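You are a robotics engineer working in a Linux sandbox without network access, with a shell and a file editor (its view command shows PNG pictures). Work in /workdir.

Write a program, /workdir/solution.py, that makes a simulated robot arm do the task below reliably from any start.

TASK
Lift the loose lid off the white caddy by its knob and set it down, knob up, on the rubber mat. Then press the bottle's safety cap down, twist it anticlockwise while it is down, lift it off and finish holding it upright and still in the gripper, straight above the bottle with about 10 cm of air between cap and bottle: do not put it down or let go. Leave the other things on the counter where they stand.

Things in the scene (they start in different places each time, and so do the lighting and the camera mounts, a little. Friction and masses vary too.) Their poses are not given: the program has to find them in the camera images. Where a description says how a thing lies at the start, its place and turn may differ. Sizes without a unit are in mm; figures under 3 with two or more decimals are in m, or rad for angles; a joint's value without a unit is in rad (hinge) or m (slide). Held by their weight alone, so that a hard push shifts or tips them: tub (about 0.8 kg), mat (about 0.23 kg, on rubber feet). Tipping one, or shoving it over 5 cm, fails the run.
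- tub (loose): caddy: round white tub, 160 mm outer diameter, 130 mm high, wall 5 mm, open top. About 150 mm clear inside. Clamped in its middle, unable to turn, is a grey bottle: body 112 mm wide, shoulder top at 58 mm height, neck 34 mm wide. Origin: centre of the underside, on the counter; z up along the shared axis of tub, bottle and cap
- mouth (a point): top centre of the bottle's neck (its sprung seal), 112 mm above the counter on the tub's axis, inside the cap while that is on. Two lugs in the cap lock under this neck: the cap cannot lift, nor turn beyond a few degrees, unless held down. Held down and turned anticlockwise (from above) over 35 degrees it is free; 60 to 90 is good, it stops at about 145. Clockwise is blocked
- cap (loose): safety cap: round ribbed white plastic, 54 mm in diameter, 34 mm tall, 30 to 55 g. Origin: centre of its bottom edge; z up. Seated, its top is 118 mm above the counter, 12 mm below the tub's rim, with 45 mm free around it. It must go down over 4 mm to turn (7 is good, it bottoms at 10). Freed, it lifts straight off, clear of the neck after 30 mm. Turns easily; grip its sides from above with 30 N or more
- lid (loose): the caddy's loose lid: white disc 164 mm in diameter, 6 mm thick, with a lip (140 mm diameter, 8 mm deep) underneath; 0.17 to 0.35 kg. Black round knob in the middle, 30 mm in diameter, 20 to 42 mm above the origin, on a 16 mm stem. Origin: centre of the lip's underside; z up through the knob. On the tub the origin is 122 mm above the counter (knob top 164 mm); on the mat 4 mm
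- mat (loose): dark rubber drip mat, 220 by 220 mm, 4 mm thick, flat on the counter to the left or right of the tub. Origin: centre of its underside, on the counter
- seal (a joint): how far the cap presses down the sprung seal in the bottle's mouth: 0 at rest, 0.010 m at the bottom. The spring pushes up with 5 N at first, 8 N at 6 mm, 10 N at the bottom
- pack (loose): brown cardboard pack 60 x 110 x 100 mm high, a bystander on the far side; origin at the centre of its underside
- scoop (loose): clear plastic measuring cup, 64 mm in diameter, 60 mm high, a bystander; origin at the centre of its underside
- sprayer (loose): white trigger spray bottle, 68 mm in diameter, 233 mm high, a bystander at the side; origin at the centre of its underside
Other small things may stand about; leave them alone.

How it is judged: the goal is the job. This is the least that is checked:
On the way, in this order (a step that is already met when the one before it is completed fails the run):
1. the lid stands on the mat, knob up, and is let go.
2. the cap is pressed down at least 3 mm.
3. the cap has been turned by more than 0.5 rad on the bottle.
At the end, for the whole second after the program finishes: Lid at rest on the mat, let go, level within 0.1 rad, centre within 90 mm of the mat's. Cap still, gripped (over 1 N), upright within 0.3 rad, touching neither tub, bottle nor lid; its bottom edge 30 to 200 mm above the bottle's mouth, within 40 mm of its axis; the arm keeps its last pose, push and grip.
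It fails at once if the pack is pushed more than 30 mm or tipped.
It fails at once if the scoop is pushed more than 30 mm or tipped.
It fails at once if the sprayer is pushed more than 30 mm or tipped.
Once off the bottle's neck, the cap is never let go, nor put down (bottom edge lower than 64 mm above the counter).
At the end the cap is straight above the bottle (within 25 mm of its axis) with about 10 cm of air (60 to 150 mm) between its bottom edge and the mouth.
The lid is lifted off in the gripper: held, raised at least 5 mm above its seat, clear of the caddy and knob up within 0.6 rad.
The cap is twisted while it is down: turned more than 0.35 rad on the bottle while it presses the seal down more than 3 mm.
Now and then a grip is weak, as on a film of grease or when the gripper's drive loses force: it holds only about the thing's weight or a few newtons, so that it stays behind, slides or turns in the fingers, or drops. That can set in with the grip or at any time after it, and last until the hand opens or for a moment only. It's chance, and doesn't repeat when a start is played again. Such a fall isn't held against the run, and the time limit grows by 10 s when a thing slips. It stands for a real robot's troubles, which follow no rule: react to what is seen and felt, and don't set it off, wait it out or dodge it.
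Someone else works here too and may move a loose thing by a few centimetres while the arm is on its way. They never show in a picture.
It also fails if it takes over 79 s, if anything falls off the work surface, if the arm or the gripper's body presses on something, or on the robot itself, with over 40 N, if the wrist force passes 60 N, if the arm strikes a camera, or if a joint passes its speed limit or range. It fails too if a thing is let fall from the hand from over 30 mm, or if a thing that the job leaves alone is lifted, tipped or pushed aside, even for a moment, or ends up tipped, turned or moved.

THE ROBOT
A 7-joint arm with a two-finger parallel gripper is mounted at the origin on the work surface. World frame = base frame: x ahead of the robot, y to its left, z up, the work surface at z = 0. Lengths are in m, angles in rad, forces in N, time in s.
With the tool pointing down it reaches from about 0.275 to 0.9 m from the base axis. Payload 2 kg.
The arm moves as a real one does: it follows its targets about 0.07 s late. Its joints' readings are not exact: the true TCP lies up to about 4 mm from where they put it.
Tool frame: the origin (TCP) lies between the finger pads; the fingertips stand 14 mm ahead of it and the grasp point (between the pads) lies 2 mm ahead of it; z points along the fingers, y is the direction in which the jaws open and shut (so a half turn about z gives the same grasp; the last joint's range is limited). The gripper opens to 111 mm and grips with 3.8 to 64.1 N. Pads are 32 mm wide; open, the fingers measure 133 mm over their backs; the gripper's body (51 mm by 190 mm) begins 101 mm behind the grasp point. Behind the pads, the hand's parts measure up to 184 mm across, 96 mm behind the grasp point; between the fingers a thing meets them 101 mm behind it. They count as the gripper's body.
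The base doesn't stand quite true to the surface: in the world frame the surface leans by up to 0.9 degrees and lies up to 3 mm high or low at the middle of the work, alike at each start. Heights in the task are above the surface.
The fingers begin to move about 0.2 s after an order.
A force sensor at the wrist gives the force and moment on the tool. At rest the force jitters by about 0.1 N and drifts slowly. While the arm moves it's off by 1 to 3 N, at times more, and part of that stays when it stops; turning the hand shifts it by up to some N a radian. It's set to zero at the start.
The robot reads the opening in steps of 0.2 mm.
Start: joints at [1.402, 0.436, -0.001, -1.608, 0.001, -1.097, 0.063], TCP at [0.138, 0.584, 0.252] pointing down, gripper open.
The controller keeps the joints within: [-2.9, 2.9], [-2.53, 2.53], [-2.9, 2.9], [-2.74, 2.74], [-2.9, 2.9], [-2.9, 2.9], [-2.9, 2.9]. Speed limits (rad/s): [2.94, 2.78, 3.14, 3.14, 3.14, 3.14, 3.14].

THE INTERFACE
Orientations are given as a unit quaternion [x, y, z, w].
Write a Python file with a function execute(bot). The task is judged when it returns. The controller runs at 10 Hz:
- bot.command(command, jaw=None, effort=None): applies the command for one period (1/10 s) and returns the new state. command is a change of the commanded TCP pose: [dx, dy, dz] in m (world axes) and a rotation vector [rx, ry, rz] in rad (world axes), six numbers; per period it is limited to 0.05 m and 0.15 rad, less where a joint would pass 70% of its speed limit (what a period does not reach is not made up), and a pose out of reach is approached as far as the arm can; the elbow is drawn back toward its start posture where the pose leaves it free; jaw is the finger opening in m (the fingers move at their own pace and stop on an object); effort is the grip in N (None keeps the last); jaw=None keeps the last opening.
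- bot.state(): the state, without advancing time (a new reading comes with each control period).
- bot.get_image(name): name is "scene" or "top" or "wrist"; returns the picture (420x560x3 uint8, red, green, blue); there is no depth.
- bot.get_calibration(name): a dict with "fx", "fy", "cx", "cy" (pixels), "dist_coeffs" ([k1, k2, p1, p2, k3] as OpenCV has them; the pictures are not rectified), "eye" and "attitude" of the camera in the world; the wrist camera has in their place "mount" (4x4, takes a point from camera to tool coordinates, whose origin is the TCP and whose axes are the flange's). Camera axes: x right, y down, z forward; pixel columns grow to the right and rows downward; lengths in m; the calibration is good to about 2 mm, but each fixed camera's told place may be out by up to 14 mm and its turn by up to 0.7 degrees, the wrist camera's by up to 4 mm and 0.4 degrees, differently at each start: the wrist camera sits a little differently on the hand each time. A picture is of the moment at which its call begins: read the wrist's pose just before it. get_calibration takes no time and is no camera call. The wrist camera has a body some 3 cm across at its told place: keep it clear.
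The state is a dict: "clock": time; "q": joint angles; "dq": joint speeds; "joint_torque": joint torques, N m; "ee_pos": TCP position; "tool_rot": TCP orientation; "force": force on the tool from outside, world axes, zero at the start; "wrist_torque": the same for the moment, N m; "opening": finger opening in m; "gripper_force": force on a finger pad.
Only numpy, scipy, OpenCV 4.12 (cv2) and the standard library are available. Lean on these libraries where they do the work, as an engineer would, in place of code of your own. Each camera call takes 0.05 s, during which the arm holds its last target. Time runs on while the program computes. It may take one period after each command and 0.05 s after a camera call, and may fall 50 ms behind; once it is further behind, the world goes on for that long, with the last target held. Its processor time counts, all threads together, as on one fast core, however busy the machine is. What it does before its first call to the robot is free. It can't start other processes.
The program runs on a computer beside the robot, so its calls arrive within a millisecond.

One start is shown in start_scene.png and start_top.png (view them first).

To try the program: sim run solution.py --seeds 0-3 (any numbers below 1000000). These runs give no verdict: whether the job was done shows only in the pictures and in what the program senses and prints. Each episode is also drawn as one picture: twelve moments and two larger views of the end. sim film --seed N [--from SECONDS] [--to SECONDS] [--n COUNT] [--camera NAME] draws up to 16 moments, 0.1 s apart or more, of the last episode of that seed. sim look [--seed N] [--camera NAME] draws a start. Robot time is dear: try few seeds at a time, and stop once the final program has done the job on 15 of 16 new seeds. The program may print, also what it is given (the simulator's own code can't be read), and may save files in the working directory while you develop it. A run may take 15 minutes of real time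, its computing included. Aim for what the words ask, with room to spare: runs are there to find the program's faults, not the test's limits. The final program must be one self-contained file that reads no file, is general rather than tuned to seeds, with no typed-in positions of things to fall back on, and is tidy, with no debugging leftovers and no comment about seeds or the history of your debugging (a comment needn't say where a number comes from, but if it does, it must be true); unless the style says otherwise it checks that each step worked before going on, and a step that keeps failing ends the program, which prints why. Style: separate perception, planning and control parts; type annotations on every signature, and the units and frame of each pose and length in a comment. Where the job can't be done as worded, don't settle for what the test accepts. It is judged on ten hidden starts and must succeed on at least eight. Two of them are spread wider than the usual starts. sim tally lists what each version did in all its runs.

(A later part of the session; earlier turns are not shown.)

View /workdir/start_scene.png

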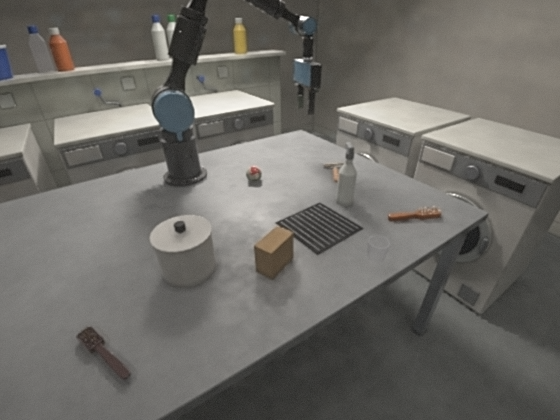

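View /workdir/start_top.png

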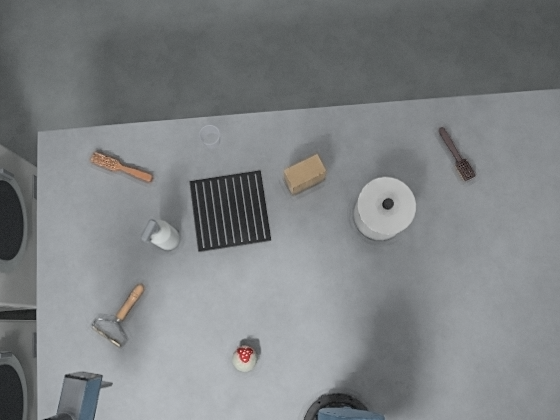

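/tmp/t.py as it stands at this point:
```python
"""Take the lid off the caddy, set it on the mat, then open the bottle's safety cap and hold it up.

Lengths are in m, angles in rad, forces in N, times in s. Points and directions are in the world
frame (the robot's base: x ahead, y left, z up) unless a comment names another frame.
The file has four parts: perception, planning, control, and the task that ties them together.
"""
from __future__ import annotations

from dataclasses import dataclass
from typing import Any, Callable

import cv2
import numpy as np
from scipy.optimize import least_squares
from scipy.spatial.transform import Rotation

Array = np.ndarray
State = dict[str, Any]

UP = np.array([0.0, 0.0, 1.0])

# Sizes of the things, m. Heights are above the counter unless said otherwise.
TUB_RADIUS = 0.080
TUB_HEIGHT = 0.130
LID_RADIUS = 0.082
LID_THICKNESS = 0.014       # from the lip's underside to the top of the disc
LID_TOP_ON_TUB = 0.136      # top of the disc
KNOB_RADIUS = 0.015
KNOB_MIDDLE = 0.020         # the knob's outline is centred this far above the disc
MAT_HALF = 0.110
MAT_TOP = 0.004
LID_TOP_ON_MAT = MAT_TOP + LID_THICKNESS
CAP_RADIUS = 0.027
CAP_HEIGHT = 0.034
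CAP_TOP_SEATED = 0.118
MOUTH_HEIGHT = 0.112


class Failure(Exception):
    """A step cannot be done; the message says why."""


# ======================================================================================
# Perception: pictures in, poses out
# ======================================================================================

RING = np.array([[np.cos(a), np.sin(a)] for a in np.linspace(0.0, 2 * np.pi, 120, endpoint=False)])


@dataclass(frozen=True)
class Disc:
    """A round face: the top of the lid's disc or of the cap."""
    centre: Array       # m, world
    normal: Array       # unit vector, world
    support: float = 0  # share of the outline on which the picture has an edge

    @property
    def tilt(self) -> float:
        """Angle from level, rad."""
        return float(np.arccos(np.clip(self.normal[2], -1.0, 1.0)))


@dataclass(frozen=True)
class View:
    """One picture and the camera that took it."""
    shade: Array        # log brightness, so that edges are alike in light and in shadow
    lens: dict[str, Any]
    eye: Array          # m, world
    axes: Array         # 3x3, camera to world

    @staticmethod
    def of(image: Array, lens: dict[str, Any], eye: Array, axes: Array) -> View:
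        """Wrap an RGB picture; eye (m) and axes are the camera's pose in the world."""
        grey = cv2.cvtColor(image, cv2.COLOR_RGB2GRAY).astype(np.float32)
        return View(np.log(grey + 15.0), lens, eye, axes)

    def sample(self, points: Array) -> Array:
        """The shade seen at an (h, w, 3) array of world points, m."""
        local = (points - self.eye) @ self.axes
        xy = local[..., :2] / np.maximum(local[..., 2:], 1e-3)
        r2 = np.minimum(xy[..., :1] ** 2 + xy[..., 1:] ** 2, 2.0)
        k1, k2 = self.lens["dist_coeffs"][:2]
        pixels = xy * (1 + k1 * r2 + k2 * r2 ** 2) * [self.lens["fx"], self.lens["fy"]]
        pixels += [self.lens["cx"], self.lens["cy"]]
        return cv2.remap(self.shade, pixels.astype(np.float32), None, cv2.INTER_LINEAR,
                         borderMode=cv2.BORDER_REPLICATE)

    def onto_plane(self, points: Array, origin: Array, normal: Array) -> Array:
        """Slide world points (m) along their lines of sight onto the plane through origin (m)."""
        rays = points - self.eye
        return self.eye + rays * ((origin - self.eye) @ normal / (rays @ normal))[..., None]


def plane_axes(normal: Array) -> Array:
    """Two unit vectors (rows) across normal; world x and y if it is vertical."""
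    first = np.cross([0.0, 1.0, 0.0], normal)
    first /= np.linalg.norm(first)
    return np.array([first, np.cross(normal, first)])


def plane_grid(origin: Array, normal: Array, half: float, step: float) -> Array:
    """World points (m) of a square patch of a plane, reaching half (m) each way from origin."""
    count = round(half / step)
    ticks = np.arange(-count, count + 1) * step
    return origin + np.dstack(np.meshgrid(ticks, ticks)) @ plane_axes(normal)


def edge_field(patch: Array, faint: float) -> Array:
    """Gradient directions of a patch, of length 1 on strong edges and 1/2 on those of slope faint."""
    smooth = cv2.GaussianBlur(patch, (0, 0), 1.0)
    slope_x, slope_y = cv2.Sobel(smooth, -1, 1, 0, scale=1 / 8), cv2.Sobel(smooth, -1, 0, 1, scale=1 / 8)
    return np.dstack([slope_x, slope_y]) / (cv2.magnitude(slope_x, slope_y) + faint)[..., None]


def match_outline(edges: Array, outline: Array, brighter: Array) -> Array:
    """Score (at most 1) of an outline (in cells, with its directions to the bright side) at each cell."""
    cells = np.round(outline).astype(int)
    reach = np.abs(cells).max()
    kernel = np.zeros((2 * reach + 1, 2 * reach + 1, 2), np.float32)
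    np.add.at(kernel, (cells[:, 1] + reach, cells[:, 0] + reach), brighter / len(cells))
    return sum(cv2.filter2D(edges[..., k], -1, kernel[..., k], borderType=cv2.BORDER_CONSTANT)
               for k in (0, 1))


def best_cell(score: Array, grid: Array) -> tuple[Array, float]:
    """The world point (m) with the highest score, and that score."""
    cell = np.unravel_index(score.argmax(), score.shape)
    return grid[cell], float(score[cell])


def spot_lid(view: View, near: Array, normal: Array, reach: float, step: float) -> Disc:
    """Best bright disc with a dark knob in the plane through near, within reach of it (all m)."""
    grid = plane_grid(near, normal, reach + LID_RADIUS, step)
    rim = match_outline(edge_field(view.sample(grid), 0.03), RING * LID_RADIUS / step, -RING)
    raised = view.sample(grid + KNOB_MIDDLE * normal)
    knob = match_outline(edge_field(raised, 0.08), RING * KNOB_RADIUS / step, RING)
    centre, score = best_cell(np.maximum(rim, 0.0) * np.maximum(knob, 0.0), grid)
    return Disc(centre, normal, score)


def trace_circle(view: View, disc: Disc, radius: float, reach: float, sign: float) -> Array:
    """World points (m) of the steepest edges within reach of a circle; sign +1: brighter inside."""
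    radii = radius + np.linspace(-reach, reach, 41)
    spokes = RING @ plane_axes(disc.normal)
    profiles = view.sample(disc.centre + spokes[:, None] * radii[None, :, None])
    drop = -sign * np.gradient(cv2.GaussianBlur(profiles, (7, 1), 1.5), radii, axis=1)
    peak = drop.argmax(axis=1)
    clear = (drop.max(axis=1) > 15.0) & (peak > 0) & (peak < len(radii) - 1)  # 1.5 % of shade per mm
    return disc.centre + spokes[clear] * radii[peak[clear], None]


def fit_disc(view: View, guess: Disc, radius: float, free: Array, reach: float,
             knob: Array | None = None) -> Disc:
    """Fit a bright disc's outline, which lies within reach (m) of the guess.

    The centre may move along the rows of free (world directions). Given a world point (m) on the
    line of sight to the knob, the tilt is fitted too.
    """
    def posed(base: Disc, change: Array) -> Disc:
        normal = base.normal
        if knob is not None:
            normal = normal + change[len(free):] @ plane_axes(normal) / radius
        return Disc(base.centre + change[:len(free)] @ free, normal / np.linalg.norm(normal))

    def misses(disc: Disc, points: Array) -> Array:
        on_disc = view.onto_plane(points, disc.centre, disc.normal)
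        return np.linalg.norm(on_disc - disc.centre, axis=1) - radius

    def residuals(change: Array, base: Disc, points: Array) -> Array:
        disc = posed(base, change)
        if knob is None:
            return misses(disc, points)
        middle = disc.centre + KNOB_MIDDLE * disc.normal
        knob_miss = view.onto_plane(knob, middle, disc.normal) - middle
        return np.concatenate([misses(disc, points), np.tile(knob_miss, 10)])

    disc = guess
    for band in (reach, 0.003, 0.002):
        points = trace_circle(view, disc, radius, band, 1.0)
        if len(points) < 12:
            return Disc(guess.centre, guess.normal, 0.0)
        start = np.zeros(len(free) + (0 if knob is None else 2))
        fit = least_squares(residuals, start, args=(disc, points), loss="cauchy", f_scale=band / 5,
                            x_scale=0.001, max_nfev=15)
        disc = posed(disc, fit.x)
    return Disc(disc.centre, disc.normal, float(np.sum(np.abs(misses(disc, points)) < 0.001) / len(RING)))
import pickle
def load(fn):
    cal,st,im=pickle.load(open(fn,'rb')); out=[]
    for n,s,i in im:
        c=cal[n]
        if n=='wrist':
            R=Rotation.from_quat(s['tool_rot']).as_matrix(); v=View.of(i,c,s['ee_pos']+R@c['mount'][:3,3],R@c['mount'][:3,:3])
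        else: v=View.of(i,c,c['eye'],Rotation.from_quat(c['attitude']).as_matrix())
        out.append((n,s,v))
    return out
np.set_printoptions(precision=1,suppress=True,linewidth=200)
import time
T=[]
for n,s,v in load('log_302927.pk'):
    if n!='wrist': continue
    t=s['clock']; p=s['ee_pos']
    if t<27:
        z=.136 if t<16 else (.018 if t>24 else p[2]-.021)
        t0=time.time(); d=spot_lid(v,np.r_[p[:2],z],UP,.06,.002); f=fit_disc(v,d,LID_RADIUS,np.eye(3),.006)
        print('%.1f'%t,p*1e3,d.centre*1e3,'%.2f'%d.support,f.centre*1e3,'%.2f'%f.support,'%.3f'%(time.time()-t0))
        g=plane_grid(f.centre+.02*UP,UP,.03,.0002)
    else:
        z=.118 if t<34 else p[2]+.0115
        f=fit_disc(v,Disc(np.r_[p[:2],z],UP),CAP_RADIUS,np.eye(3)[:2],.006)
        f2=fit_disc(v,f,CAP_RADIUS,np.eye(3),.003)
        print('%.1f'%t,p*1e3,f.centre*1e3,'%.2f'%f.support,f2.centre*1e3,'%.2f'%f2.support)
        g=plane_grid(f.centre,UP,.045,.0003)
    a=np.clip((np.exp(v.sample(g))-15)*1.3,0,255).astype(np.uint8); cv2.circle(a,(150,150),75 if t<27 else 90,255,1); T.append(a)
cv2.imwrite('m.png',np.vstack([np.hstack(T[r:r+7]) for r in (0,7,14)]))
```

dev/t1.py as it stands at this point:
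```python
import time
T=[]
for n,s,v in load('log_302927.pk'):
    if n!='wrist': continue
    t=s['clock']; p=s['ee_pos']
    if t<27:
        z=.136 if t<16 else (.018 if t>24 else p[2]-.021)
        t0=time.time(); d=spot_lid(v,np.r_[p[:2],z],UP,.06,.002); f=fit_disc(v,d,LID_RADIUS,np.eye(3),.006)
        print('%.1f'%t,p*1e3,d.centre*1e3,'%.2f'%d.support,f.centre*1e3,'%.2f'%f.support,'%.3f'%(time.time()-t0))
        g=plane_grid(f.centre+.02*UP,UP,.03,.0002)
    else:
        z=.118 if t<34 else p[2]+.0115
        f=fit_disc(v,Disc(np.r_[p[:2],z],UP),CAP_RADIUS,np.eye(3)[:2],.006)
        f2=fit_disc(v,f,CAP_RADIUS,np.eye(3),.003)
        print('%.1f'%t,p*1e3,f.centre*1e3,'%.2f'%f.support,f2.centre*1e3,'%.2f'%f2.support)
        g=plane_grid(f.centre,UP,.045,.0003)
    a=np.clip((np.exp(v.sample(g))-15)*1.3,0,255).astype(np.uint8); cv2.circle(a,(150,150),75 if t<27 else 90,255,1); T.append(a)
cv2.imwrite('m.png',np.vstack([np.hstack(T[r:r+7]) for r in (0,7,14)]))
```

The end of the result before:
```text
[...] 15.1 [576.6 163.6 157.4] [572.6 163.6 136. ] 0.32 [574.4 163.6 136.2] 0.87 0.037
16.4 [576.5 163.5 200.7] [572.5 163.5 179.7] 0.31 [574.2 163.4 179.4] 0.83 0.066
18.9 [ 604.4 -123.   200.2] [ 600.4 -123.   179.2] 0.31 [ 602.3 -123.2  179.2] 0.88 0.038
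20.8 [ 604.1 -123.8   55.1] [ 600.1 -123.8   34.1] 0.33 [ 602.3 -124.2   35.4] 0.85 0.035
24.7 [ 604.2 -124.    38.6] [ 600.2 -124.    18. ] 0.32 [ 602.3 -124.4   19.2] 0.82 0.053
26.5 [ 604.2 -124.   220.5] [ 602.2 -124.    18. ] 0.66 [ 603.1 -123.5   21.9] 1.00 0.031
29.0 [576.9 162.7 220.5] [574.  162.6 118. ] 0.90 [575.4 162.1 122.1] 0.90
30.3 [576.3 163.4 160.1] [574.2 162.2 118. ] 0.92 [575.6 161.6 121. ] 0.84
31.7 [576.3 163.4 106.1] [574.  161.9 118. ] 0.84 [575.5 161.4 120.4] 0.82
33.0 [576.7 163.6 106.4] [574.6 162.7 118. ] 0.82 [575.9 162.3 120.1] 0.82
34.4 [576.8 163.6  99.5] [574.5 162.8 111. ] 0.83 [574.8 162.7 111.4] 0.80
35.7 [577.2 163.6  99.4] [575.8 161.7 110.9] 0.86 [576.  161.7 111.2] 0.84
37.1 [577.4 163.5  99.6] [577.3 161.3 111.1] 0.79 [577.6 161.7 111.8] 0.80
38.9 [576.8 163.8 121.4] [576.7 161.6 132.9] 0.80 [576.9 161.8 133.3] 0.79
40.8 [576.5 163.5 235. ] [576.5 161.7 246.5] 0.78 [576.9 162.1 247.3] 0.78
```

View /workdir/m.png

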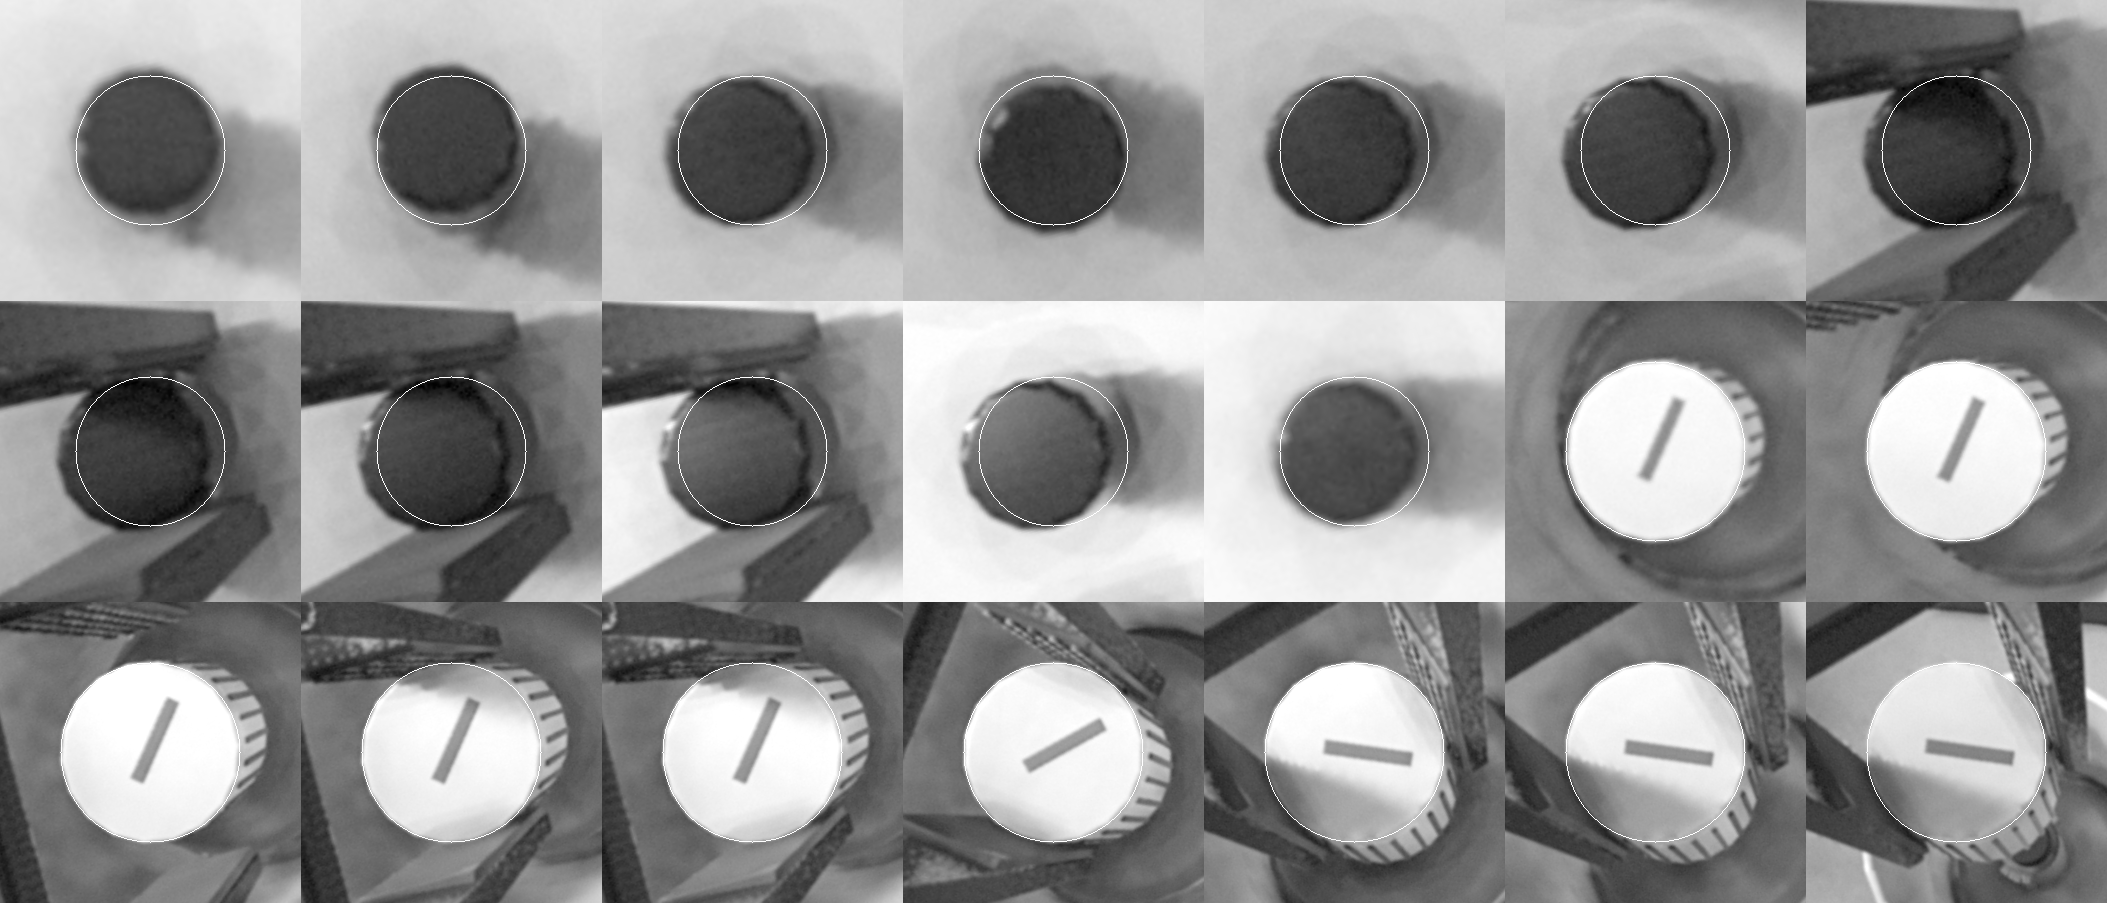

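```bash
cd /workdir; cat > solution.py <<'E'
"""Take the lid off the caddy, set it on the mat, then open the bottle's safety cap and hold it up.

Lengths are in m, angles in rad, forces in N, times in s. Points and directions are in the world
frame (the robot's base: x ahead, y left, z up) unless a comment names another frame.
The file has four parts: perception, planning, control, and the task that ties them together.
"""
from __future__ import annotations

from dataclasses import dataclass
from typing import Any, Callable

import cv2
import numpy as np
from scipy.optimize import least_squares
from scipy.spatial.transform import Rotation

Array = np.ndarray
State = dict[str, Any]

UP = np.array([0.0, 0.0, 1.0])

# Sizes of the things, m. Heights are above the counter unless said otherwise.
TUB_HEIGHT = 0.130
LID_RADIUS = 0.082
LID_THICKNESS = 0.014       # from the lip's underside to the top of the disc
LID_TOP_ON_TUB = 0.136      # top of the disc
KNOB_RADIUS = 0.015
KNOB_HEIGHT = 0.028         # top of the knob above the top of the disc
MAT_HALF = 0.110
MAT_TOP = 0.004
CAP_RADIUS = 0.027
CAP_HEIGHT = 0.034
CAP_TOP_SEATED = 0.118
MOUTH_HEIGHT = 0.112


class Setback(Exception):
    """An attempt went wrong in a way that another attempt may mend."""


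class Failure(Exception):
    """The job cannot go on."""


# ======================================================================================
# Perception: pictures in, poses out
# ======================================================================================

RING = np.array([[np.cos(a), np.sin(a)] for a in np.linspace(0.0, 2 * np.pi, 120, endpoint=False)])
WRIST_CLEAR_ROWS = 345      # the gripper's body fills the wrist picture below this pixel row
MIN_SUPPORT = 0.5           # share of a circle that must be seen for its fit to count


@dataclass(frozen=True)
class Disc:
    """A round face: the top of the lid's disc or of the cap."""
    centre: Array           # m, world
    normal: Array           # unit vector, world
    support: float = 0.0    # how well the picture bears it out, 0 to 1

    @property
    def tilt(self) -> float:
        """Angle from level, rad."""
        return float(np.arccos(np.clip(self.normal[2], -1.0, 1.0)))


@dataclass(frozen=True)
class View:
    """One picture and the camera that took it."""
    shade: Array            # log brightness, so that edges are alike in light and in shadow
    lens: dict[str, Any]
    eye: Array              # m, world
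    axes: Array             # 3x3, camera to world

    @staticmethod
    def of(image: Array, lens: dict[str, Any], eye: Array, axes: Array) -> View:
        """Wrap an RGB picture; eye (m) and axes are the camera's pose in the world."""
        grey = cv2.cvtColor(image, cv2.COLOR_RGB2GRAY).astype(np.float32)
        return View(np.log(grey + 15.0), lens, eye, axes)

    def pixels(self, points: Array) -> Array:
        """Column and row at which world points (m) appear."""
        local = (points - self.eye) @ self.axes
        xy = local[..., :2] / np.maximum(local[..., 2:], 1e-3)
        r2 = np.minimum(xy[..., :1] ** 2 + xy[..., 1:] ** 2, 2.0)
        k1, k2 = self.lens["dist_coeffs"][:2]
        scale = (1 + k1 * r2 + k2 * r2 ** 2) * [self.lens["fx"], self.lens["fy"]]
        return (xy * scale + [self.lens["cx"], self.lens["cy"]]).astype(np.float32)

    def sample(self, points: Array) -> Array:
        """The shade seen at an (h, w, 3) array of world points, m."""
        return cv2.remap(self.shade, self.pixels(points), None, cv2.INTER_LINEAR,
                         borderMode=cv2.BORDER_REPLICATE)

    def onto_plane(self, points: Array, origin: Array, normal: Array) -> Array:
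        """Slide world points (m) along their lines of sight onto the plane through origin (m)."""
        rays = points - self.eye
        return self.eye + rays * ((origin - self.eye) @ normal / (rays @ normal))[..., None]

    def radii(self, points: Array, disc: Disc) -> Array:
        """How far (m) from a disc's centre the lines of sight to world points (m) cross its plane."""
        return np.linalg.norm(self.onto_plane(points, disc.centre, disc.normal) - disc.centre, axis=-1)


def plane_axes(normal: Array) -> Array:
    """Two unit vectors (rows) across normal; world x and y if it is vertical."""
    first = np.cross([0.0, 1.0, 0.0], normal)
    first /= np.linalg.norm(first)
    return np.array([first, np.cross(normal, first)])


def plane_grid(origin: Array, normal: Array, half: float, step: float) -> Array:
    """World points (m) of a square patch of a plane, reaching half (m) each way from origin."""
    count = round(half / step)
    ticks = np.arange(-count, count + 1) * step
    return origin + np.dstack(np.meshgrid(ticks, ticks)) @ plane_axes(normal)


def edge_field(patch: Array, faint: float) -> Array:
    """Gradient directions of a patch, of length 1 on strong edges and 1/2 where the slope is faint."""
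    smooth = cv2.GaussianBlur(patch, (0, 0), 1.0)
    along_x, along_y = cv2.Sobel(smooth, -1, 1, 0, scale=1 / 8), cv2.Sobel(smooth, -1, 0, 1, scale=1 / 8)
    return np.dstack([along_x, along_y]) / (cv2.magnitude(along_x, along_y) + faint)[..., None]


def match_outline(edges: Array, outline: Array, brighter: Array) -> Array:
    """Score (at most 1) at each cell of an outline, given in cells with directions to its bright side."""
    cells = np.round(outline).astype(int)
    reach = np.abs(cells).max()
    kernel = np.zeros((2 * reach + 1, 2 * reach + 1, 2), np.float32)
    np.add.at(kernel, (cells[:, 1] + reach, cells[:, 0] + reach), brighter / len(cells))
    return sum(cv2.filter2D(edges[..., k], -1, kernel[..., k], borderType=cv2.BORDER_CONSTANT)
               for k in (0, 1))


def best_cell(score: Array, grid: Array) -> tuple[Array, float]:
    """The grid's world point (m) with the highest score, and that score."""
    cell = np.unravel_index(score.argmax(), score.shape)
    return grid[cell], float(score[cell])


def trace_circle(view: View, disc: Disc, radius: float, band: float) -> Array:
    """World points (m) of the steepest bright-to-dark edges within band (m) of a circle (radius, m)."""
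    radii = radius + np.linspace(-band, band, 41)
    spokes = RING @ plane_axes(disc.normal)
    profiles = view.sample(disc.centre + spokes[:, None] * radii[None, :, None])
    drop = -np.gradient(cv2.GaussianBlur(profiles, (7, 1), 1.5), radii, axis=1)
    peak = drop.argmax(axis=1)
    clear = (drop.max(axis=1) > 15.0) & (peak > 0) & (peak < len(radii) - 1)  # over 1.5 % per mm
    return disc.centre + spokes[clear] * radii[peak[clear], None]


def fit_disc(view: View, guess: Disc, radius: float, free: Array, may_tilt: bool = False) -> Disc:
    """Fit the outline of a bright disc (radius, m) that lies within some 5 mm of the guess.

    Its centre may move only along the rows of free (world directions).
    """
    def posed(change: Array, base: Disc) -> Disc:
        normal = base.normal
        if may_tilt:
            normal = normal + change[len(free):] @ plane_axes(normal) / radius
        return Disc(base.centre + change[:len(free)] @ free, normal / np.linalg.norm(normal))

    def misses(change: Array, base: Disc, points: Array) -> Array:
        return view.radii(points, posed(change, base)) - radius

    disc, support = guess, 0.0
    for band in (0.006, 0.003, 0.002):
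        edge_points = trace_circle(view, disc, radius, band)
        if len(edge_points) < 12:
            return Disc(guess.centre, guess.normal, 0.0)
        fit = least_squares(misses, np.zeros(len(free) + 2 * may_tilt), args=(disc, edge_points),
                            loss="cauchy", f_scale=band / 5, x_scale=0.001, max_nfev=12)
        disc, support = posed(fit.x, disc), float(np.sum(np.abs(fit.fun) < 0.001) / len(RING))
    return Disc(disc.centre, disc.normal, support)


def spot_lid(view: View, guess: Disc, reach: float, step: float) -> Disc:
    """The best bright disc with a dark knob in the guess's plane within reach (m), to one step (m)."""
    grid = plane_grid(guess.centre, guess.normal, reach + LID_RADIUS, step)
    rim = match_outline(edge_field(view.sample(grid), 0.03), RING * LID_RADIUS / step, -RING)
    raised = view.sample(grid + KNOB_HEIGHT * guess.normal)
    knob = match_outline(edge_field(raised, 0.08), RING * KNOB_RADIUS / step, RING)
    centre, score = best_cell(np.maximum(rim, 0.0) * np.maximum(knob, 0.0), grid)
    return Disc(centre, guess.normal, score)


def refine_lid(view: View, rough: Disc) -> Disc:
    """Fit the lid's place, height and tilt; a tilt too small to measure well is taken as none."""
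    lid = fit_disc(view, rough, LID_RADIUS, np.eye(3), may_tilt=True)
    if lid.tilt < 0.08:
        lid = fit_disc(view, Disc(lid.centre, UP), LID_RADIUS, np.eye(3))
    return lid


def search_lid(view: View, near: Array) -> Disc:
    """Find the lid at any height and tilt around a world point (m): knob first, then the rim round it."""
    step = 0.003
    grid = plane_grid(np.array([near[0], near[1], 0.1]), UP, 0.25, step)
    patch = view.sample(grid)
    darkness = cv2.medianBlur(cv2.resize(patch, None, fx=0.2, fy=0.2, interpolation=cv2.INTER_AREA), 5)
    darkness = cv2.resize(darkness, patch.shape) - cv2.GaussianBlur(patch, (0, 0), 0.008 / step)
    peaks = np.where(darkness == cv2.dilate(darkness, np.ones((11, 11))), darkness, -np.inf)
    knobs = grid.reshape(-1, 3)[np.argsort(-peaks, axis=None)[:8]]

    slopes = np.arange(-1.0, 1.01, 0.125)
    normals = Rotation.from_rotvec([[a, b, 0.0] for a in slopes for b in slopes
                                    if np.hypot(a, b) < 1.05]).apply(UP)
    spokes = np.array([RING[::4] @ plane_axes(normal) for normal in normals])
    guesses = []
    for knob in knobs:
        tops = np.array([view.onto_plane(knob, z * UP, UP) for z in np.arange(0.035, 0.2, 0.012)])
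        centres = (tops[:, None] - KNOB_HEIGHT * normals).reshape(-1, 1, 3)
        rims = np.tile(spokes, (len(tops), 1, 1))
        contrast = (view.sample(centres + rims * (LID_RADIUS - 0.004))
                    - view.sample(centres + rims * (LID_RADIUS + 0.004)))
        score = np.tanh(contrast / 0.15).mean(axis=1)
        guesses += [Disc(centres[k, 0], normals[k % len(normals)], score[k]) for k in np.argsort(-score)[:3]]
    guesses.sort(key=lambda disc: -disc.support)
    return max((refine_lid(view, guess) for guess in guesses[:3]), key=lambda disc: disc.support)


def locate_lid(view: View, guess: Disc) -> Disc:
    """The lid in a wrist picture, tried first where it is expected and then all around."""
    lid = refine_lid(view, guess)
    if lid.support < 0.7:
        lid = max(lid, refine_lid(view, spot_lid(view, guess, 0.08, 0.002)), key=lambda disc: disc.support)
    if lid.support < MIN_SUPPORT:
        lid = search_lid(view, guess.centre)
    if lid.support < MIN_SUPPORT:
        raise Setback("the lid is not to be seen")
    return lid


def spot_mat(view: View, near: Array, reach: float, lid: Disc | None = None) -> tuple[Array, float]:
    """Centre (m, world) and score of the best dark square at near's height, within reach (m) of it.

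    For a wrist picture give the lid: what it and the gripper hide is then left out.
    """
    step = 0.004
    grid = plane_grid(near, UP, reach + 1.5 * MAT_HALF, step)
    unstriped = cv2.morphologyEx(view.sample(grid), cv2.MORPH_OPEN, np.ones((4, 4)))
    edges = edge_field(unstriped, 0.06)
    if lid is not None:
        pixels = view.pixels(grid)
        seen = np.all((pixels > 0) & (pixels < [view.shade.shape[1], WRIST_CLEAR_ROWS]), axis=-1)
        edges[~seen | (view.radii(grid, lid) < LID_RADIUS + 0.006)] = 0.0
    along = np.linspace(-MAT_HALF, MAT_HALF, 56)
    scores = []
    for first in range(len(RING) // 4):
        outward = RING[first::len(RING) // 4]
        sides = MAT_HALF * outward[:, None] + along[None, :, None] * np.roll(outward, 1, axis=0)[:, None]
        scores.append(match_outline(edges, sides.reshape(-1, 2) / step, np.repeat(outward, len(along), 0)))
    within = np.linalg.norm(grid - near, axis=-1) <= reach
    return best_cell(np.max(scores, axis=0) * within, grid)


def locate_cap(view: View, guess: Disc) -> Disc:
    """The cap's top in a wrist picture, at the guess's height and within some cm of it."""
    step = 0.001
    grid = plane_grid(guess.centre, UP, 0.1, step)
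    score = match_outline(edge_field(view.sample(grid), 0.03), RING * CAP_RADIUS / step, -RING)
    cap = fit_disc(view, Disc(best_cell(score, grid)[0], UP), CAP_RADIUS, np.eye(3)[:2])
    if cap.support < MIN_SUPPORT:
        raise Setback("the cap is not to be seen")
    return cap


def track_cap(view: View, guess: Disc) -> Disc:
    """The cap's top when it can only have slid up or down from the guess."""
    centres = guess.centre + np.arange(-0.035, 0.0151, 0.001)[:, None, None] * UP
    spokes = RING @ plane_axes(UP)
    contrast = (view.sample(centres + spokes * (CAP_RADIUS - 0.001))
                - view.sample(centres + spokes * (CAP_RADIUS + 0.001)))
    best = np.tanh(contrast / 0.15).mean(axis=1).argmax()
    return fit_disc(view, Disc(centres[best, 0], UP), CAP_RADIUS, UP[None])


def cap_heading(view: View, cap: Disc) -> float:
    """Direction (rad about world z, up to a half turn) of the grey bar on the cap's top."""
    step = 0.0005
    grid = plane_grid(cap.centre, UP, CAP_RADIUS, step)
    thin_dark = cv2.morphologyEx(view.sample(grid), cv2.MORPH_BLACKHAT,
                                 cv2.getStructuringElement(cv2.MORPH_ELLIPSE, (15, 15)))
    thin_dark[np.linalg.norm(grid - cap.centre, axis=-1) > 0.7 * CAP_RADIUS] = 0.0
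    marked = (thin_dark > 0.4 * np.percentile(thin_dark, 99)).astype(np.uint8)
    bar = max(cv2.findContours(marked, cv2.RETR_EXTERNAL, cv2.CHAIN_APPROX_NONE)[0],
              key=cv2.contourArea, default=None)
    if bar is None:
        raise Setback("the mark on the cap is not to be seen")
    moments = cv2.moments(bar)
    return float(0.5 * np.arctan2(2 * moments["mu11"], moments["mu20"] - moments["mu02"]))


def mount_error(first: Array, first_turn: Rotation, second: Array, second_turn: Rotation) -> Array:
    """Shift (m, tool frame) to add to the wrist camera's place so that two sightings agree.

    first and second are the same point (m, world), seen with the tool turned differently about z.
    """
    lever = (first_turn.as_matrix() - second_turn.as_matrix())[:2, :2]
    return np.append(np.linalg.solve(lever, (second - first)[:2]), 0.0)


class Cameras:
    """Takes pictures and attaches the pose of the camera to each."""

    def __init__(self, bot: Any) -> None:
        self.bot = bot
        self.mount_shift = np.zeros(3)  # m, tool frame: correction to the wrist camera's told place

    def top(self) -> View:
        """A picture from the camera above the counter."""
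        lens = self.bot.get_calibration("top")
        axes = Rotation.from_quat(lens["attitude"]).as_matrix()
        return View.of(self.bot.get_image("top"), lens, np.asarray(lens["eye"]), axes)

    def wrist(self) -> View:
        """A picture from the camera on the hand."""
        lens, state = self.bot.get_calibration("wrist"), self.bot.state()
        mount, tool = np.asarray(lens["mount"]), Rotation.from_quat(state["tool_rot"]).as_matrix()
        eye = state["ee_pos"] + tool @ (mount[:3, 3] + self.mount_shift)
        return View.of(self.bot.get_image("wrist"), lens, eye, tool @ mount[:3, :3])


# ======================================================================================
# Planning: where the tool should be, and the way there
# ======================================================================================

PERIOD = 0.1                # s
TURN_SPEED = 1.3            # rad/s at the peak of a move
WORK_CENTRE = np.array([0.5, 0.0, 0.0])  # m: middle of the arm's reach, round which things are sought
WORK_REACH = 0.55           # m
TRAVEL_HEIGHT = 0.32        # m, TCP: fingertips well above the tallest bystander
LOOK_HEIGHT = 0.24          # m, TCP: the whole lid on the caddy is in the wrist picture
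KNOB_GRASP = 0.021          # m, TCP above the lid's disc: the fingertips clear it by 7 mm
CAP_GRASP = -0.016          # m, TCP above the cap's top: the pads cover most of its side
CARRY_CLEARANCE = 0.030     # m between the carried lid's underside and the caddy's rim
PRESS_DEPTH = 0.0075        # m
TWIST = np.radians(78.0)    # aimed at
TWIST_ENOUGH = np.radians(60.0)
FINAL_AIR = 0.100           # m between the cap's bottom edge and the bottle's mouth


@dataclass(frozen=True)
class Pose:
    """A pose of the tool."""
    point: Array            # m, the TCP in the world
    turn: Rotation          # tool to world

    def shifted(self, shift: Array) -> Pose:
        """The same attitude, moved by shift (m, world)."""
        return Pose(self.point + shift, self.turn)

    def at_height(self, height: float) -> Pose:
        """The pose straight above or below, with the TCP at world z = height (m)."""
        return self.shifted((height - self.point[2]) * UP)

    def twisted(self, angle: float) -> Pose:
        """Turned about the vertical through the TCP by angle (rad, anticlockwise from above)."""
        return Pose(self.point, Rotation.from_rotvec(angle * UP) * self.turn)


def wrap(angle: float, span: float) -> float:
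    """The angle (rad) brought into -span/2 to span/2 by whole spans (rad)."""
    return (angle + span / 2) % span - span / 2


def bearing(point: Array) -> float:
    """Direction (rad about world z) of a world point or vector."""
    return float(np.arctan2(point[1], point[0]))


def tilt_to(normal: Array) -> Rotation:
    """The least rotation that takes the vertical to normal (world)."""
    return Rotation.align_vectors(normal, UP)[0]


def pointing_down(point: Array, yaw: float) -> Pose:
    """Tool straight down with the TCP at point (m, world), its x axis and camera toward yaw (rad)."""
    return Pose(point, Rotation.from_euler("xz", [np.pi, yaw]))


def facing(disc: Disc, above: float, yaw: float) -> Pose:
    """Tool square to a disc, on its axis, with the TCP above (m) its face; yaw (rad) as if level."""
    level = pointing_down(disc.centre + above * disc.normal, yaw)
    return Pose(level.point, tilt_to(disc.normal) * level.turn)


def knob_yaw(lid: Disc, tub: Array) -> float:
    """Yaw (rad) for taking the lid: camera outward, unless the caddy (m, world) is in the hand's way."""
    outward, from_tub = bearing(lid.centre), lid.centre - tub
    if lid.centre[2] < TUB_HEIGHT and np.linalg.norm(from_tub[:2]) < 0.22:
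        return outward + wrap(bearing(from_tub) - outward, np.pi)
    return outward


def carrying(tool: Pose, held: Disc, goal: Array) -> Pose:
    """The tool pose that puts a disc, held as it is with the tool at tool, level at goal (m, world)."""
    levelling = tilt_to(held.normal).inv()
    return Pose(goal + levelling.apply(tool.point - held.centre), levelling * tool.turn)


def path(start: Pose, goal: Pose, speed: float, round_base: bool) -> list[Pose]:
    """One pose per period, easing in and out, at most at speed (m/s); straight or on an arc round the base."""
    rotation = (goal.turn * start.turn.inv()).as_rotvec()
    distance = float(np.linalg.norm(goal.point - start.point))
    duration = max(1.5 * distance / speed, 1.5 * np.linalg.norm(rotation) / TURN_SPEED,
                   np.sqrt(6 * distance / 0.8), 0.2)  # the third keeps the acceleration under 0.8 m/s^2
    ticks = np.linspace(0.0, 1.0, int(np.ceil(duration / PERIOD)) + 1)[1:]
    sweep = bearing(goal.point) - bearing(start.point) if round_base else 0.0
    unswept = Rotation.from_rotvec(-sweep * UP).apply(goal.point)
    return [Pose(Rotation.from_rotvec(s * sweep * UP).apply(start.point + s * (unswept - start.point)),
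                 Rotation.from_rotvec(s * rotation) * start.turn)
            for s in ticks ** 2 * (3 - 2 * ticks)]


# ======================================================================================
# Control: moving the arm and the fingers while watching what they feel
# ======================================================================================

FAST, STEADY, SLOW, CREEP = 0.40, 0.25, 0.07, 0.012  # m/s at the peak of a move
GRIP_FORCE = 50.0           # N
BUMP_FORCE = 15.0           # N of change along the vertical that stops any move
Watch = Callable[[State], bool]


class Arm:
    """The arm and the gripper."""

    def __init__(self, bot: Any) -> None:
        self.bot = bot
        self.state: State = bot.state()
        self.target = self.pose         # the commanded pose
        self.held_width = 0.0           # m: the opening at which a thing was gripped, 0 if none is

    @property
    def pose(self) -> Pose:
        """The measured pose of the tool."""
        return Pose(np.array(self.state["ee_pos"]), Rotation.from_quat(self.state["tool_rot"]))

    @property
    def push(self) -> float:
        """Upward force on the tool, N, including the sensor's offset."""
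        return float(self.state["force"][2])

    def step(self, pose: Pose, jaw: float | None = None) -> None:
        """Command a pose (and an opening, m) for one period; a gripped thing's loss is a Setback."""
        change = np.concatenate([pose.point - self.target.point,
                                 (pose.turn * self.target.turn.inv()).as_rotvec()])
        self.state = self.bot.command(change, jaw=jaw, effort=GRIP_FORCE)
        self.target = pose
        if self.state["opening"] < self.held_width - 0.008:
            self.held_width = 0.0
            raise Setback("it slipped out of the fingers")

    def hold(self, periods: int, jaw: float | None = None) -> None:
        """Keep the commanded pose for some periods; jaw is an opening, m."""
        for _ in range(periods):
            self.step(self.target, jaw)

    def move(self, goal: Pose, speed: float, watch: Watch | None = None, settle: int = 2,
             round_base: bool = False) -> bool:
        """Go to goal at speed (m/s) and rest for settle periods. False if watch stopped it on the way."""
        push, behind = self.push, self.target
        for pose in path(self.target, goal, speed, round_base):
            previous = self.target
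            self.step(pose)
            if abs(self.push - push) > BUMP_FORCE:
                self.step(behind)
                raise Setback("the hand met something")
            if watch is not None and watch(self.state):
                return False
            behind = previous
        self.hold(settle)
        if settle >= 2:
            self.make_up(goal)
        return True

    def make_up(self, goal: Pose) -> None:
        """Go the rest of the way to goal if the controller cut the last move short."""
        def arrived() -> bool:
            return bool(np.linalg.norm(self.pose.point - goal.point) < 0.005
                        and (self.pose.turn * goal.turn.inv()).magnitude() < 0.03)

        if arrived():
            return
        self.hold(3)
        self.target = self.pose
        self.move(goal, SLOW, settle=0)
        self.hold(3)
        if not arrived():
            self.target = self.pose
            raise Setback("the arm cannot reach the pose")

    def touch_down(self, travel: float) -> None:
        """Creep down, by at most travel (m), until the tool or what it holds is borne from below."""
        free = self.push
        for _ in range(round(travel / 0.0008)):
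            self.step(self.target.shifted(-0.0008 * UP))
            if self.push - free > 4.0:
                self.hold(1)
                if self.push - free > 3.0:
                    return
        raise Setback("nothing was felt below")

    def grip(self, width: float) -> None:
        """Close on a thing of that width (m) and check that it is between the pads."""
        self.hold(3, jaw=0.0)
        for _ in range(10):
            before = self.state["opening"]
            self.hold(1)
            if abs(self.state["opening"] - before) < 0.0005:
                break
        if abs(self.state["opening"] - width) > 0.005:
            raise Setback(f"the fingers closed to {1000 * self.state['opening']:.0f} mm")
        self.held_width = self.state["opening"]

    def release(self, opening: float) -> None:
        """Open the fingers to opening (m) and wait for them."""
        self.held_width = 0.0
        self.hold(1, jaw=opening)
        for _ in range(10):
            if abs(self.state["opening"] - opening) < 0.004:
                break
            self.hold(1)


# ======================================================================================
# The task
# ======================================================================================

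ATTEMPTS = 5                # at each stage
KNOB_OPENING = 0.080        # m
CAP_OPENING = 0.084         # m: leaves about as much room to the cap as to the caddy's wall


class Job:
    """The stages of the task, each checked and tried again when it goes wrong."""

    def __init__(self, bot: Any) -> None:
        self.arm = Arm(bot)
        self.cameras = Cameras(bot)
        self.lid = Disc(np.zeros(3), UP)    # where the lid was last seen or carried to
        self.tub = np.zeros(3)              # m, world: centre of the caddy's underside
        self.mat = np.zeros(3)              # m, world: centre of the mat's top
        self.twisted = 0.0                  # rad: how far the cap has been turned on the bottle
        self.heading: float | None = None   # rad about world z: the cap's mark when last seen
        self.cap_was_off = False

    def run(self) -> None:
        """Do the whole task."""
        self.keep_trying("finding the caddy", self.survey, self.rise)
        self.keep_trying("moving the lid", self.move_lid, self.back_off_lid)
        self.keep_trying("opening the bottle", self.open_bottle, self.back_off_cap)

    def keep_trying(self, name: str, stage: Callable[[], None], recover: Callable[[], None]) -> None:
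        """Run a stage until it works, recovering before each new attempt."""
        for attempt in range(ATTEMPTS):
            try:
                if attempt:
                    recover()
                stage()
                return
            except Setback as setback:
                print(f"{self.arm.state['clock']:.1f} s, {name}: {setback}")
        raise Failure(f"{name} went wrong {ATTEMPTS} times")

    def rise(self) -> None:
        """Go straight up to where the hand can travel freely."""
        self.arm.move(self.arm.target.at_height(TRAVEL_HEIGHT), FAST, settle=0)

    def close_in(self, disc: Disc, locate: Callable[[View, Disc], Disc], heights: tuple[float, ...],
                 yaw: float) -> Disc:
        """Come down on a disc by the TCP heights (m) above it, looking at each and following if it moved."""
        for height in heights:
            for _ in range(4):
                self.arm.move(facing(disc, height, yaw), STEADY if height == heights[0] else SLOW)
                aimed, disc = disc, locate(self.cameras.wrist(), disc)
                if np.linalg.norm(disc.centre - aimed.centre) < (0.002 if height == heights[-1] else 0.005):
                    break
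            else:
                raise Setback("the target does not stay in place")
        return disc

    # ---- Finding things ----

    def survey(self) -> None:
        """Find the lid and the mat from above, then the lid exactly from two sides with the wrist camera."""
        view = self.cameras.top()
        rough = spot_lid(view, Disc(WORK_CENTRE + LID_TOP_ON_TUB * UP, UP), WORK_REACH, 0.003)
        self.mat, mat_score = spot_mat(view, WORK_CENTRE + MAT_TOP * UP, WORK_REACH)
        if rough.support < 0.15 or mat_score < 0.4:
            raise Setback("the lid or the mat is not in the top picture")

        yaw = bearing(rough.centre)
        hover = pointing_down(rough.centre, yaw + np.pi / 2)
        self.rise()
        self.arm.move(hover.at_height(TRAVEL_HEIGHT), FAST, settle=0, round_base=True)
        self.arm.move(hover.at_height(LOOK_HEIGHT), FAST)
        self.lid = locate_lid(self.cameras.wrist(), rough)
        for side in (0.0, np.pi / 2, 0.0):
            before, turn_before = self.lid, self.arm.pose.turn
            self.arm.move(pointing_down(before.centre, yaw + side).at_height(LOOK_HEIGHT), STEADY)
            self.lid = locate_lid(self.cameras.wrist(), before)
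            shift = mount_error(before.centre, turn_before, self.lid.centre, self.arm.pose.turn)
            if np.linalg.norm(shift) < 0.009:  # any more, and it is the caddy that has moved
                self.cameras.mount_shift += shift
                self.lid = Disc(self.lid.centre + self.arm.pose.turn.apply(shift), self.lid.normal)
                self.tub = self.lid.centre - LID_TOP_ON_TUB * UP
                self.mat[2] = self.tub[2] + MAT_TOP
                return
        raise Setback("the two sightings of the lid do not agree")

    def look_for_mat(self, view: View) -> None:
        """Bring the mat's place up to date from a wrist picture taken above it."""
        centre, score = spot_mat(view, self.mat, 0.09, self.lid)
        if score > 0.2:
            self.mat = centre

    # ---- The lid ----

    def move_lid(self) -> None:
        """Take the lid from wherever it lies and stand it on the mat."""
        if not self.lid_is_on_mat():
            self.pick_lid()
            self.place_lid()
            self.back_off_lid()
            if not self.lid_is_on_mat():
                raise Setback("the lid is not lying well on the mat")

    def lid_is_on_mat(self) -> bool:
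        """Whether the lid, as last seen, lies flat with all of it over the mat."""
        offset = self.lid.centre - self.mat - LID_THICKNESS * UP
        return bool(self.lid.tilt < 0.08 and abs(offset[2]) < 0.02
                    and np.linalg.norm(offset[:2]) < MAT_HALF - LID_RADIUS)

    def pick_lid(self) -> None:
        """Grip the knob and raise the lid above the caddy's rim."""
        yaw = knob_yaw(self.lid, self.tub)
        self.arm.hold(1, jaw=KNOB_OPENING)
        self.arm.move(pointing_down(self.lid.centre, yaw).at_height(self.arm.target.point[2]), STEADY, settle=0)
        self.lid = self.close_in(self.lid, locate_lid, (KNOB_GRASP + 0.04, KNOB_GRASP), yaw)
        if self.lid.tilt == 0.0 and abs(self.lid.centre[2] - self.tub[2] - LID_TOP_ON_TUB) < 0.004:
            self.tub = self.lid.centre - LID_TOP_ON_TUB * UP
        self.arm.grip(2 * KNOB_RADIUS)
        self.carry_lid(self.lid.centre + 0.012 * UP, SLOW, level=False)
        if self.knob_in_fingers() < 0.012:
            self.arm.touch_down(0.02)
            raise Setback("the lid stays behind")
        self.carry_lid(self.over(self.lid.centre), STEADY)

    def place_lid(self) -> None:
        """Carry the lid over the mat, looking again on the way down, and lower it until it is borne."""
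        self.carry_lid(self.over(self.mat), STEADY)
        for gap in (0.06, 0.012):
            self.look_for_mat(self.carry_lid(self.mat + (LID_THICKNESS + gap) * UP, STEADY))
        goal = np.append(self.mat[:2], self.lid.centre[2])
        if np.linalg.norm(goal - self.lid.centre) > 0.008:
            self.carry_lid(goal, SLOW)
        self.arm.touch_down(0.035)

    def over(self, point: Array) -> Array:
        """Where (m, world) the top of the lid's disc is carried when above a world point (m)."""
        return np.append(point[:2], self.tub[2] + TUB_HEIGHT + CARRY_CLEARANCE + LID_THICKNESS)

    def carry_lid(self, goal: Array, speed: float, level: bool = True) -> View:
        """Move the held lid's centre to goal (m, world) at speed (m/s), then see how it hangs."""
        normal = UP if level else self.lid.normal
        pose = carrying(self.arm.target, Disc(self.lid.centre, self.lid.normal if level else UP), goal)
        self.arm.move(pose, speed)
        view = self.cameras.wrist()
        expected = Disc(goal, normal)
        try:
            self.lid = locate_lid(view, expected)
        except Setback:
            self.lid = expected  # the fingers still feel the knob
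        return view

    def knob_in_fingers(self) -> float:
        """How much of the knob's height (m) is between the pads, whose tips lie 14 mm beyond the TCP."""
        return float((self.lid.centre - self.arm.pose.point) @ self.lid.normal) + KNOB_HEIGHT + 0.014

    def back_off_lid(self) -> None:
        """Open the hand, withdraw, and see where the lid lies."""
        if self.arm.held_width and self.lid.centre[2] - self.mat[2] > LID_THICKNESS + 0.025:
            self.arm.touch_down(0.16)
        self.arm.release(KNOB_OPENING)
        point = self.arm.target.point
        if self.arm.target.turn.apply(UP)[2] > -0.99:
            self.arm.move(self.arm.target.shifted(self.arm.target.turn.apply(-0.04 * UP)), STEADY, settle=0)
        self.arm.move(self.arm.target.at_height(LOOK_HEIGHT), FAST)
        view = self.cameras.wrist()
        self.lid = locate_lid(view, Disc(point - KNOB_GRASP * UP, UP))
        if np.linalg.norm((self.lid.centre - self.mat)[:2]) < MAT_HALF:
            self.look_for_mat(view)

    # ---- The cap ----

    def open_bottle(self) -> None:
        """Grip the cap, unlock it if it is still locked, and hold it up above the bottle."""
        cap = self.grip_cap()
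        unloaded = self.arm.push
        if not self.cap_was_off and self.twisted < TWIST_ENOUGH:
            self.unlock_cap(cap)
        self.lift_cap(cap, unloaded)

    def grip_cap(self) -> Disc:
        """Reach into the caddy and grip the cap by its sides; returns its top."""
        cap = Disc(self.tub + CAP_TOP_SEATED * UP, UP)
        yaw = bearing(self.tub) - TWIST / 2
        self.arm.hold(1, jaw=CAP_OPENING)
        if np.linalg.norm((self.arm.target.point - self.tub)[:2]) > 0.02:
            self.arm.move(pointing_down(self.tub, yaw).at_height(LOOK_HEIGHT), FAST)
            cap = locate_cap(self.cameras.wrist(), cap)
        cap = self.close_in(cap, locate_cap, (0.04, CAP_GRASP), yaw)
        self.tub[:2] = cap.centre[:2]
        self.arm.grip(2 * CAP_RADIUS)
        view = self.cameras.wrist()
        cap = locate_cap(view, cap)
        self.note_twist(view, cap)
        return cap

    def note_twist(self, view: View, cap: Disc) -> None:
        """Add the turn that the cap's mark has made since it was last seen."""
        heading = cap_heading(view, cap)
        if self.heading is not None:
            self.twisted += wrap(heading - self.heading - TWIST / 2, np.pi) + TWIST / 2
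        self.heading = heading

    def see_held_cap(self, seat: Disc, rise: float) -> tuple[View, Disc]:
        """A picture, and in it the cap that should be rise (m) above its seat."""
        view = self.cameras.wrist()
        return view, track_cap(view, Disc(seat.centre + rise * UP, UP))

    def unlock_cap(self, seat: Disc) -> None:
        """Press the gripped cap down on the seal and twist it anticlockwise while it is down."""
        unloaded = self.arm.push
        self.arm.move(self.arm.target.shifted(-PRESS_DEPTH * UP), CREEP)
        _, cap = self.see_held_cap(seat, -PRESS_DEPTH)
        pressed, torque = self.arm.push, self.arm.state["wrist_torque"][2]
        if pressed - unloaded < 4.0 or seat.centre[2] - cap.centre[2] < 0.005:
            raise Setback("the cap did not go down")

        def sprung_or_blocked(state: State) -> bool:
            return state["force"][2] < pressed - 4.0 or abs(state["wrist_torque"][2] - torque) > 0.25

        if not self.arm.move(self.arm.target.twisted(TWIST - self.twisted), SLOW, sprung_or_blocked):
            self.arm.hold(2)
        self.note_twist(*self.see_held_cap(seat, -PRESS_DEPTH))
        if self.twisted < TWIST_ENOUGH:
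            raise Setback(f"the cap has turned only {np.degrees(self.twisted):.0f} degrees")

    def lift_cap(self, seat: Disc, unloaded: float) -> None:
        """Draw the cap off the neck and hold it up; unloaded (N) is the push read before pressing."""
        gripped = self.arm.target.at_height(seat.centre[2] + CAP_GRASP)

        def snagged(state: State) -> bool:
            return state["force"][2] < unloaded - 5.0

        for rise, speed in ((0.004, 2 * CREEP), (0.016, SLOW)):
            if not self.arm.move(gripped.shifted(rise * UP), speed, snagged, settle=1):
                self.arm.move(gripped, SLOW)
                self.twisted = min(self.twisted, TWIST / 2)
                raise Setback("the cap is still locked")
        _, cap = self.see_held_cap(seat, rise)
        if not self.cap_was_off and cap.centre[2] - seat.centre[2] < rise - 0.006:
            raise Setback("the cap stays behind")

        self.cap_was_off = True
        final = MOUTH_HEIGHT + FINAL_AIR + CAP_HEIGHT - CAP_TOP_SEATED
        self.arm.move(gripped.shifted(final * UP), STEADY)
        _, cap = self.see_held_cap(seat, final)
        for _ in range(20):
            self.arm.hold(2)
            before, (_, cap) = cap, self.see_held_cap(seat, final)
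            if abs(cap.centre[2] - before.centre[2]) < 0.001:
                air = cap.centre[2] - CAP_HEIGHT - self.tub[2] - MOUTH_HEIGHT
                print(f"Done: cap turned {np.degrees(self.twisted):.0f} degrees, "
                      f"held {1000 * air:.0f} mm above the mouth")
                return
        raise Failure("the cap does not come to rest in the fingers")

    def back_off_cap(self) -> None:
        """Open the hand and withdraw it to just above the caddy."""
        self.arm.release(CAP_OPENING)
        self.arm.move(self.arm.target.at_height(self.tub[2] + CAP_TOP_SEATED + 0.04), STEADY, settle=0)


def execute(bot: Any) -> None:
    """Entry point: do the task, or print why it could not be done."""
    try:
        Job(bot).run()
    except Failure as failure:
        print(f"Stopped: {failure}")
E
cat > dev/t1.py <<'E'
import time
for n,s,v in load('log_302927.pk'):
    if n!='wrist': continue
    t=s['clock']; p=s['ee_pos']
    if t<27:
        z=.136 if t<16 else (.018 if t>24 else p[2]-.021)
        t0=time.time(); f=locate_lid(v,Disc(np.r_[p[:2],z],UP)); t1=time.time(); g=search_lid(v,p); t2=time.time(); h=fit_disc(v,f,LID_RADIUS,np.eye(3),True)
        print('%.1f'%t,p*1e3,f.centre*1e3,'%.2f tilt %.3f'%(f.support,h.tilt),g.centre*1e3,'%.2f %.2f'%(g.support,g.tilt),'%.3f %.3f'%(t1-t0,t2-t1))
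        if t>18: m=spot_mat(v,np.array([.63,-.1,.004]),.09,f); print('   mat',m[0]*1e3,m[1],time.time()-t2)
    else:
        z=.118 if t<34 else p[2]+.0115
        f=locate_cap(v,Disc(np.r_[p[:2],z],UP)); g=track_cap(v,Disc(f.centre+.01*UP,UP))
        print('%.1f'%t,p*1e3,f.centre*1e3,'%.2f'%f.support,g.centre*1e3,'%.2f'%g.support,np.degrees(cap_heading(v,f)))
E
cat solution.py dev/ld.py dev/t1.py > /tmp/t.py; python3 /tmp/t.py
```

```text
4.0 [584.  166.5 340.4] [576.1 161.5 136.2] 1.00 tilt 0.014 [576.1 161.6 136.3] 1.00 0.00 0.110 0.788
5.3 [584.3 165.1 240.1] [576.7 161.2 136. ] 0.98 tilt 0.008 [576.7 161.2 136. ] 0.98 0.00 0.101 0.761
7.7 [584.1 164.9 240.5] [580.1 166.2 141.8] 0.72 tilt 0.009 [574.4 163.7 135.9] 0.96 0.00 0.116 0.636
10.0 [584.1 164.9 240.7] [576.9 165.7 137. ] 0.97 tilt 0.030 [576.9 165.8 137. ] 0.97 0.00 0.071 0.571
12.4 [576.4 163.2 201. ] [574.3 163.4 135.8] 0.89 tilt 0.004 [574.3 163.4 135.8] 0.91 0.00 0.065 0.609
13.7 [576.  163.3 157.3] [574.1 163.2 136. ] 0.84 tilt 0.071 [574.7 162.8 130.9] 0.65 0.17 0.105 0.702
15.1 [576.6 163.6 157.4] [574.4 163.6 136.1] 0.85 tilt 0.017 [574.7 161.7 138.2] 0.78 0.14 0.072 0.666
16.4 [576.5 163.5 200.7] [574.2 163.4 179.4] 0.85 tilt 0.007 [574.9 162.1 165.4] 0.63 0.26 0.104 0.600
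18.9 [ 604.4 -123.   200.2] [ 602.4 -123.2  179.2] 0.88 tilt 0.015 [548.5 -50.7  89.1] 0.44 0.41 0.097 0.866
   mat [ 606. -124.    4.] 0.3103701174259186 0.21853089332580566
20.8 [ 604.1 -123.8   55.1] [ 602.3 -124.2   35.4] 0.87 tilt 0.007 [ 602.3 -124.2   35.4] 0.85 0.00 0.103 0.706
   mat [ 602. -124.    4.] 0.48137980699539185 0.27922534942626953
24.7 [ 604.2 -124.    38.6] [ 602.  -124.9   18. ] 0.71 tilt 0.082 [ 602.1 -124.8   17.6] 0.80 0.10 0.088 0.815
   mat [ 602. -124.    4.] 0.4098625183105469 0.30533838272094727
26.5 [ 604.2 -124.   220.5] [ 603.  -123.5   21.8] 1.00 tilt 0.004 [ 603.  -123.5   21.9] 1.00 0.00 0.078 0.772
   mat [ 606. -124.    4.] 0.7209122180938721 0.2111666202545166
29.0 [576.9 162.7 220.5] [574.  162.6 118. ] 0.90 [574.  162.6 118.4] 0.90 -66.0015036224345
30.3 [576.3 163.4 160.1] [574.2 162.1 118. ] 0.91 [574.2 162.1 118.1] 0.89 -65.94548045615548
31.7 [576.3 163.4 106.1] [574.  161.9 118. ] 0.85 [574.  161.9 118. ] 0.88 -65.9553087242395
33.0 [576.7 163.6 106.4] [574.6 162.8 118. ] 0.82 [574.6 162.8 118. ] 0.81 -66.12369343266647
34.4 [576.8 163.6  99.5] [574.5 162.8 111. ] 0.82 [574.5 162.8 111. ] 0.82 -66.11478811311392
35.7 [577.2 163.6  99.4] [575.8 161.7 110.9] 0.86 [575.8 161.7 110.9] 0.86 -29.06521493780956
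37.1 [577.4 163.5  99.6] [577.3 161.4 111.1] 0.79 [577.3 161.4 111.1] 0.80 8.176088351882152
38.9 [576.8 163.8 121.4] [576.7 161.6 132.9] 0.80 [576.7 161.6 132.9] 0.79 8.140257239426777
40.8 [576.5 163.5 235. ] [576.5 161.7 246.5] 0.78 [576.5 161.7 246.5] 0.81 8.249356689106186
```

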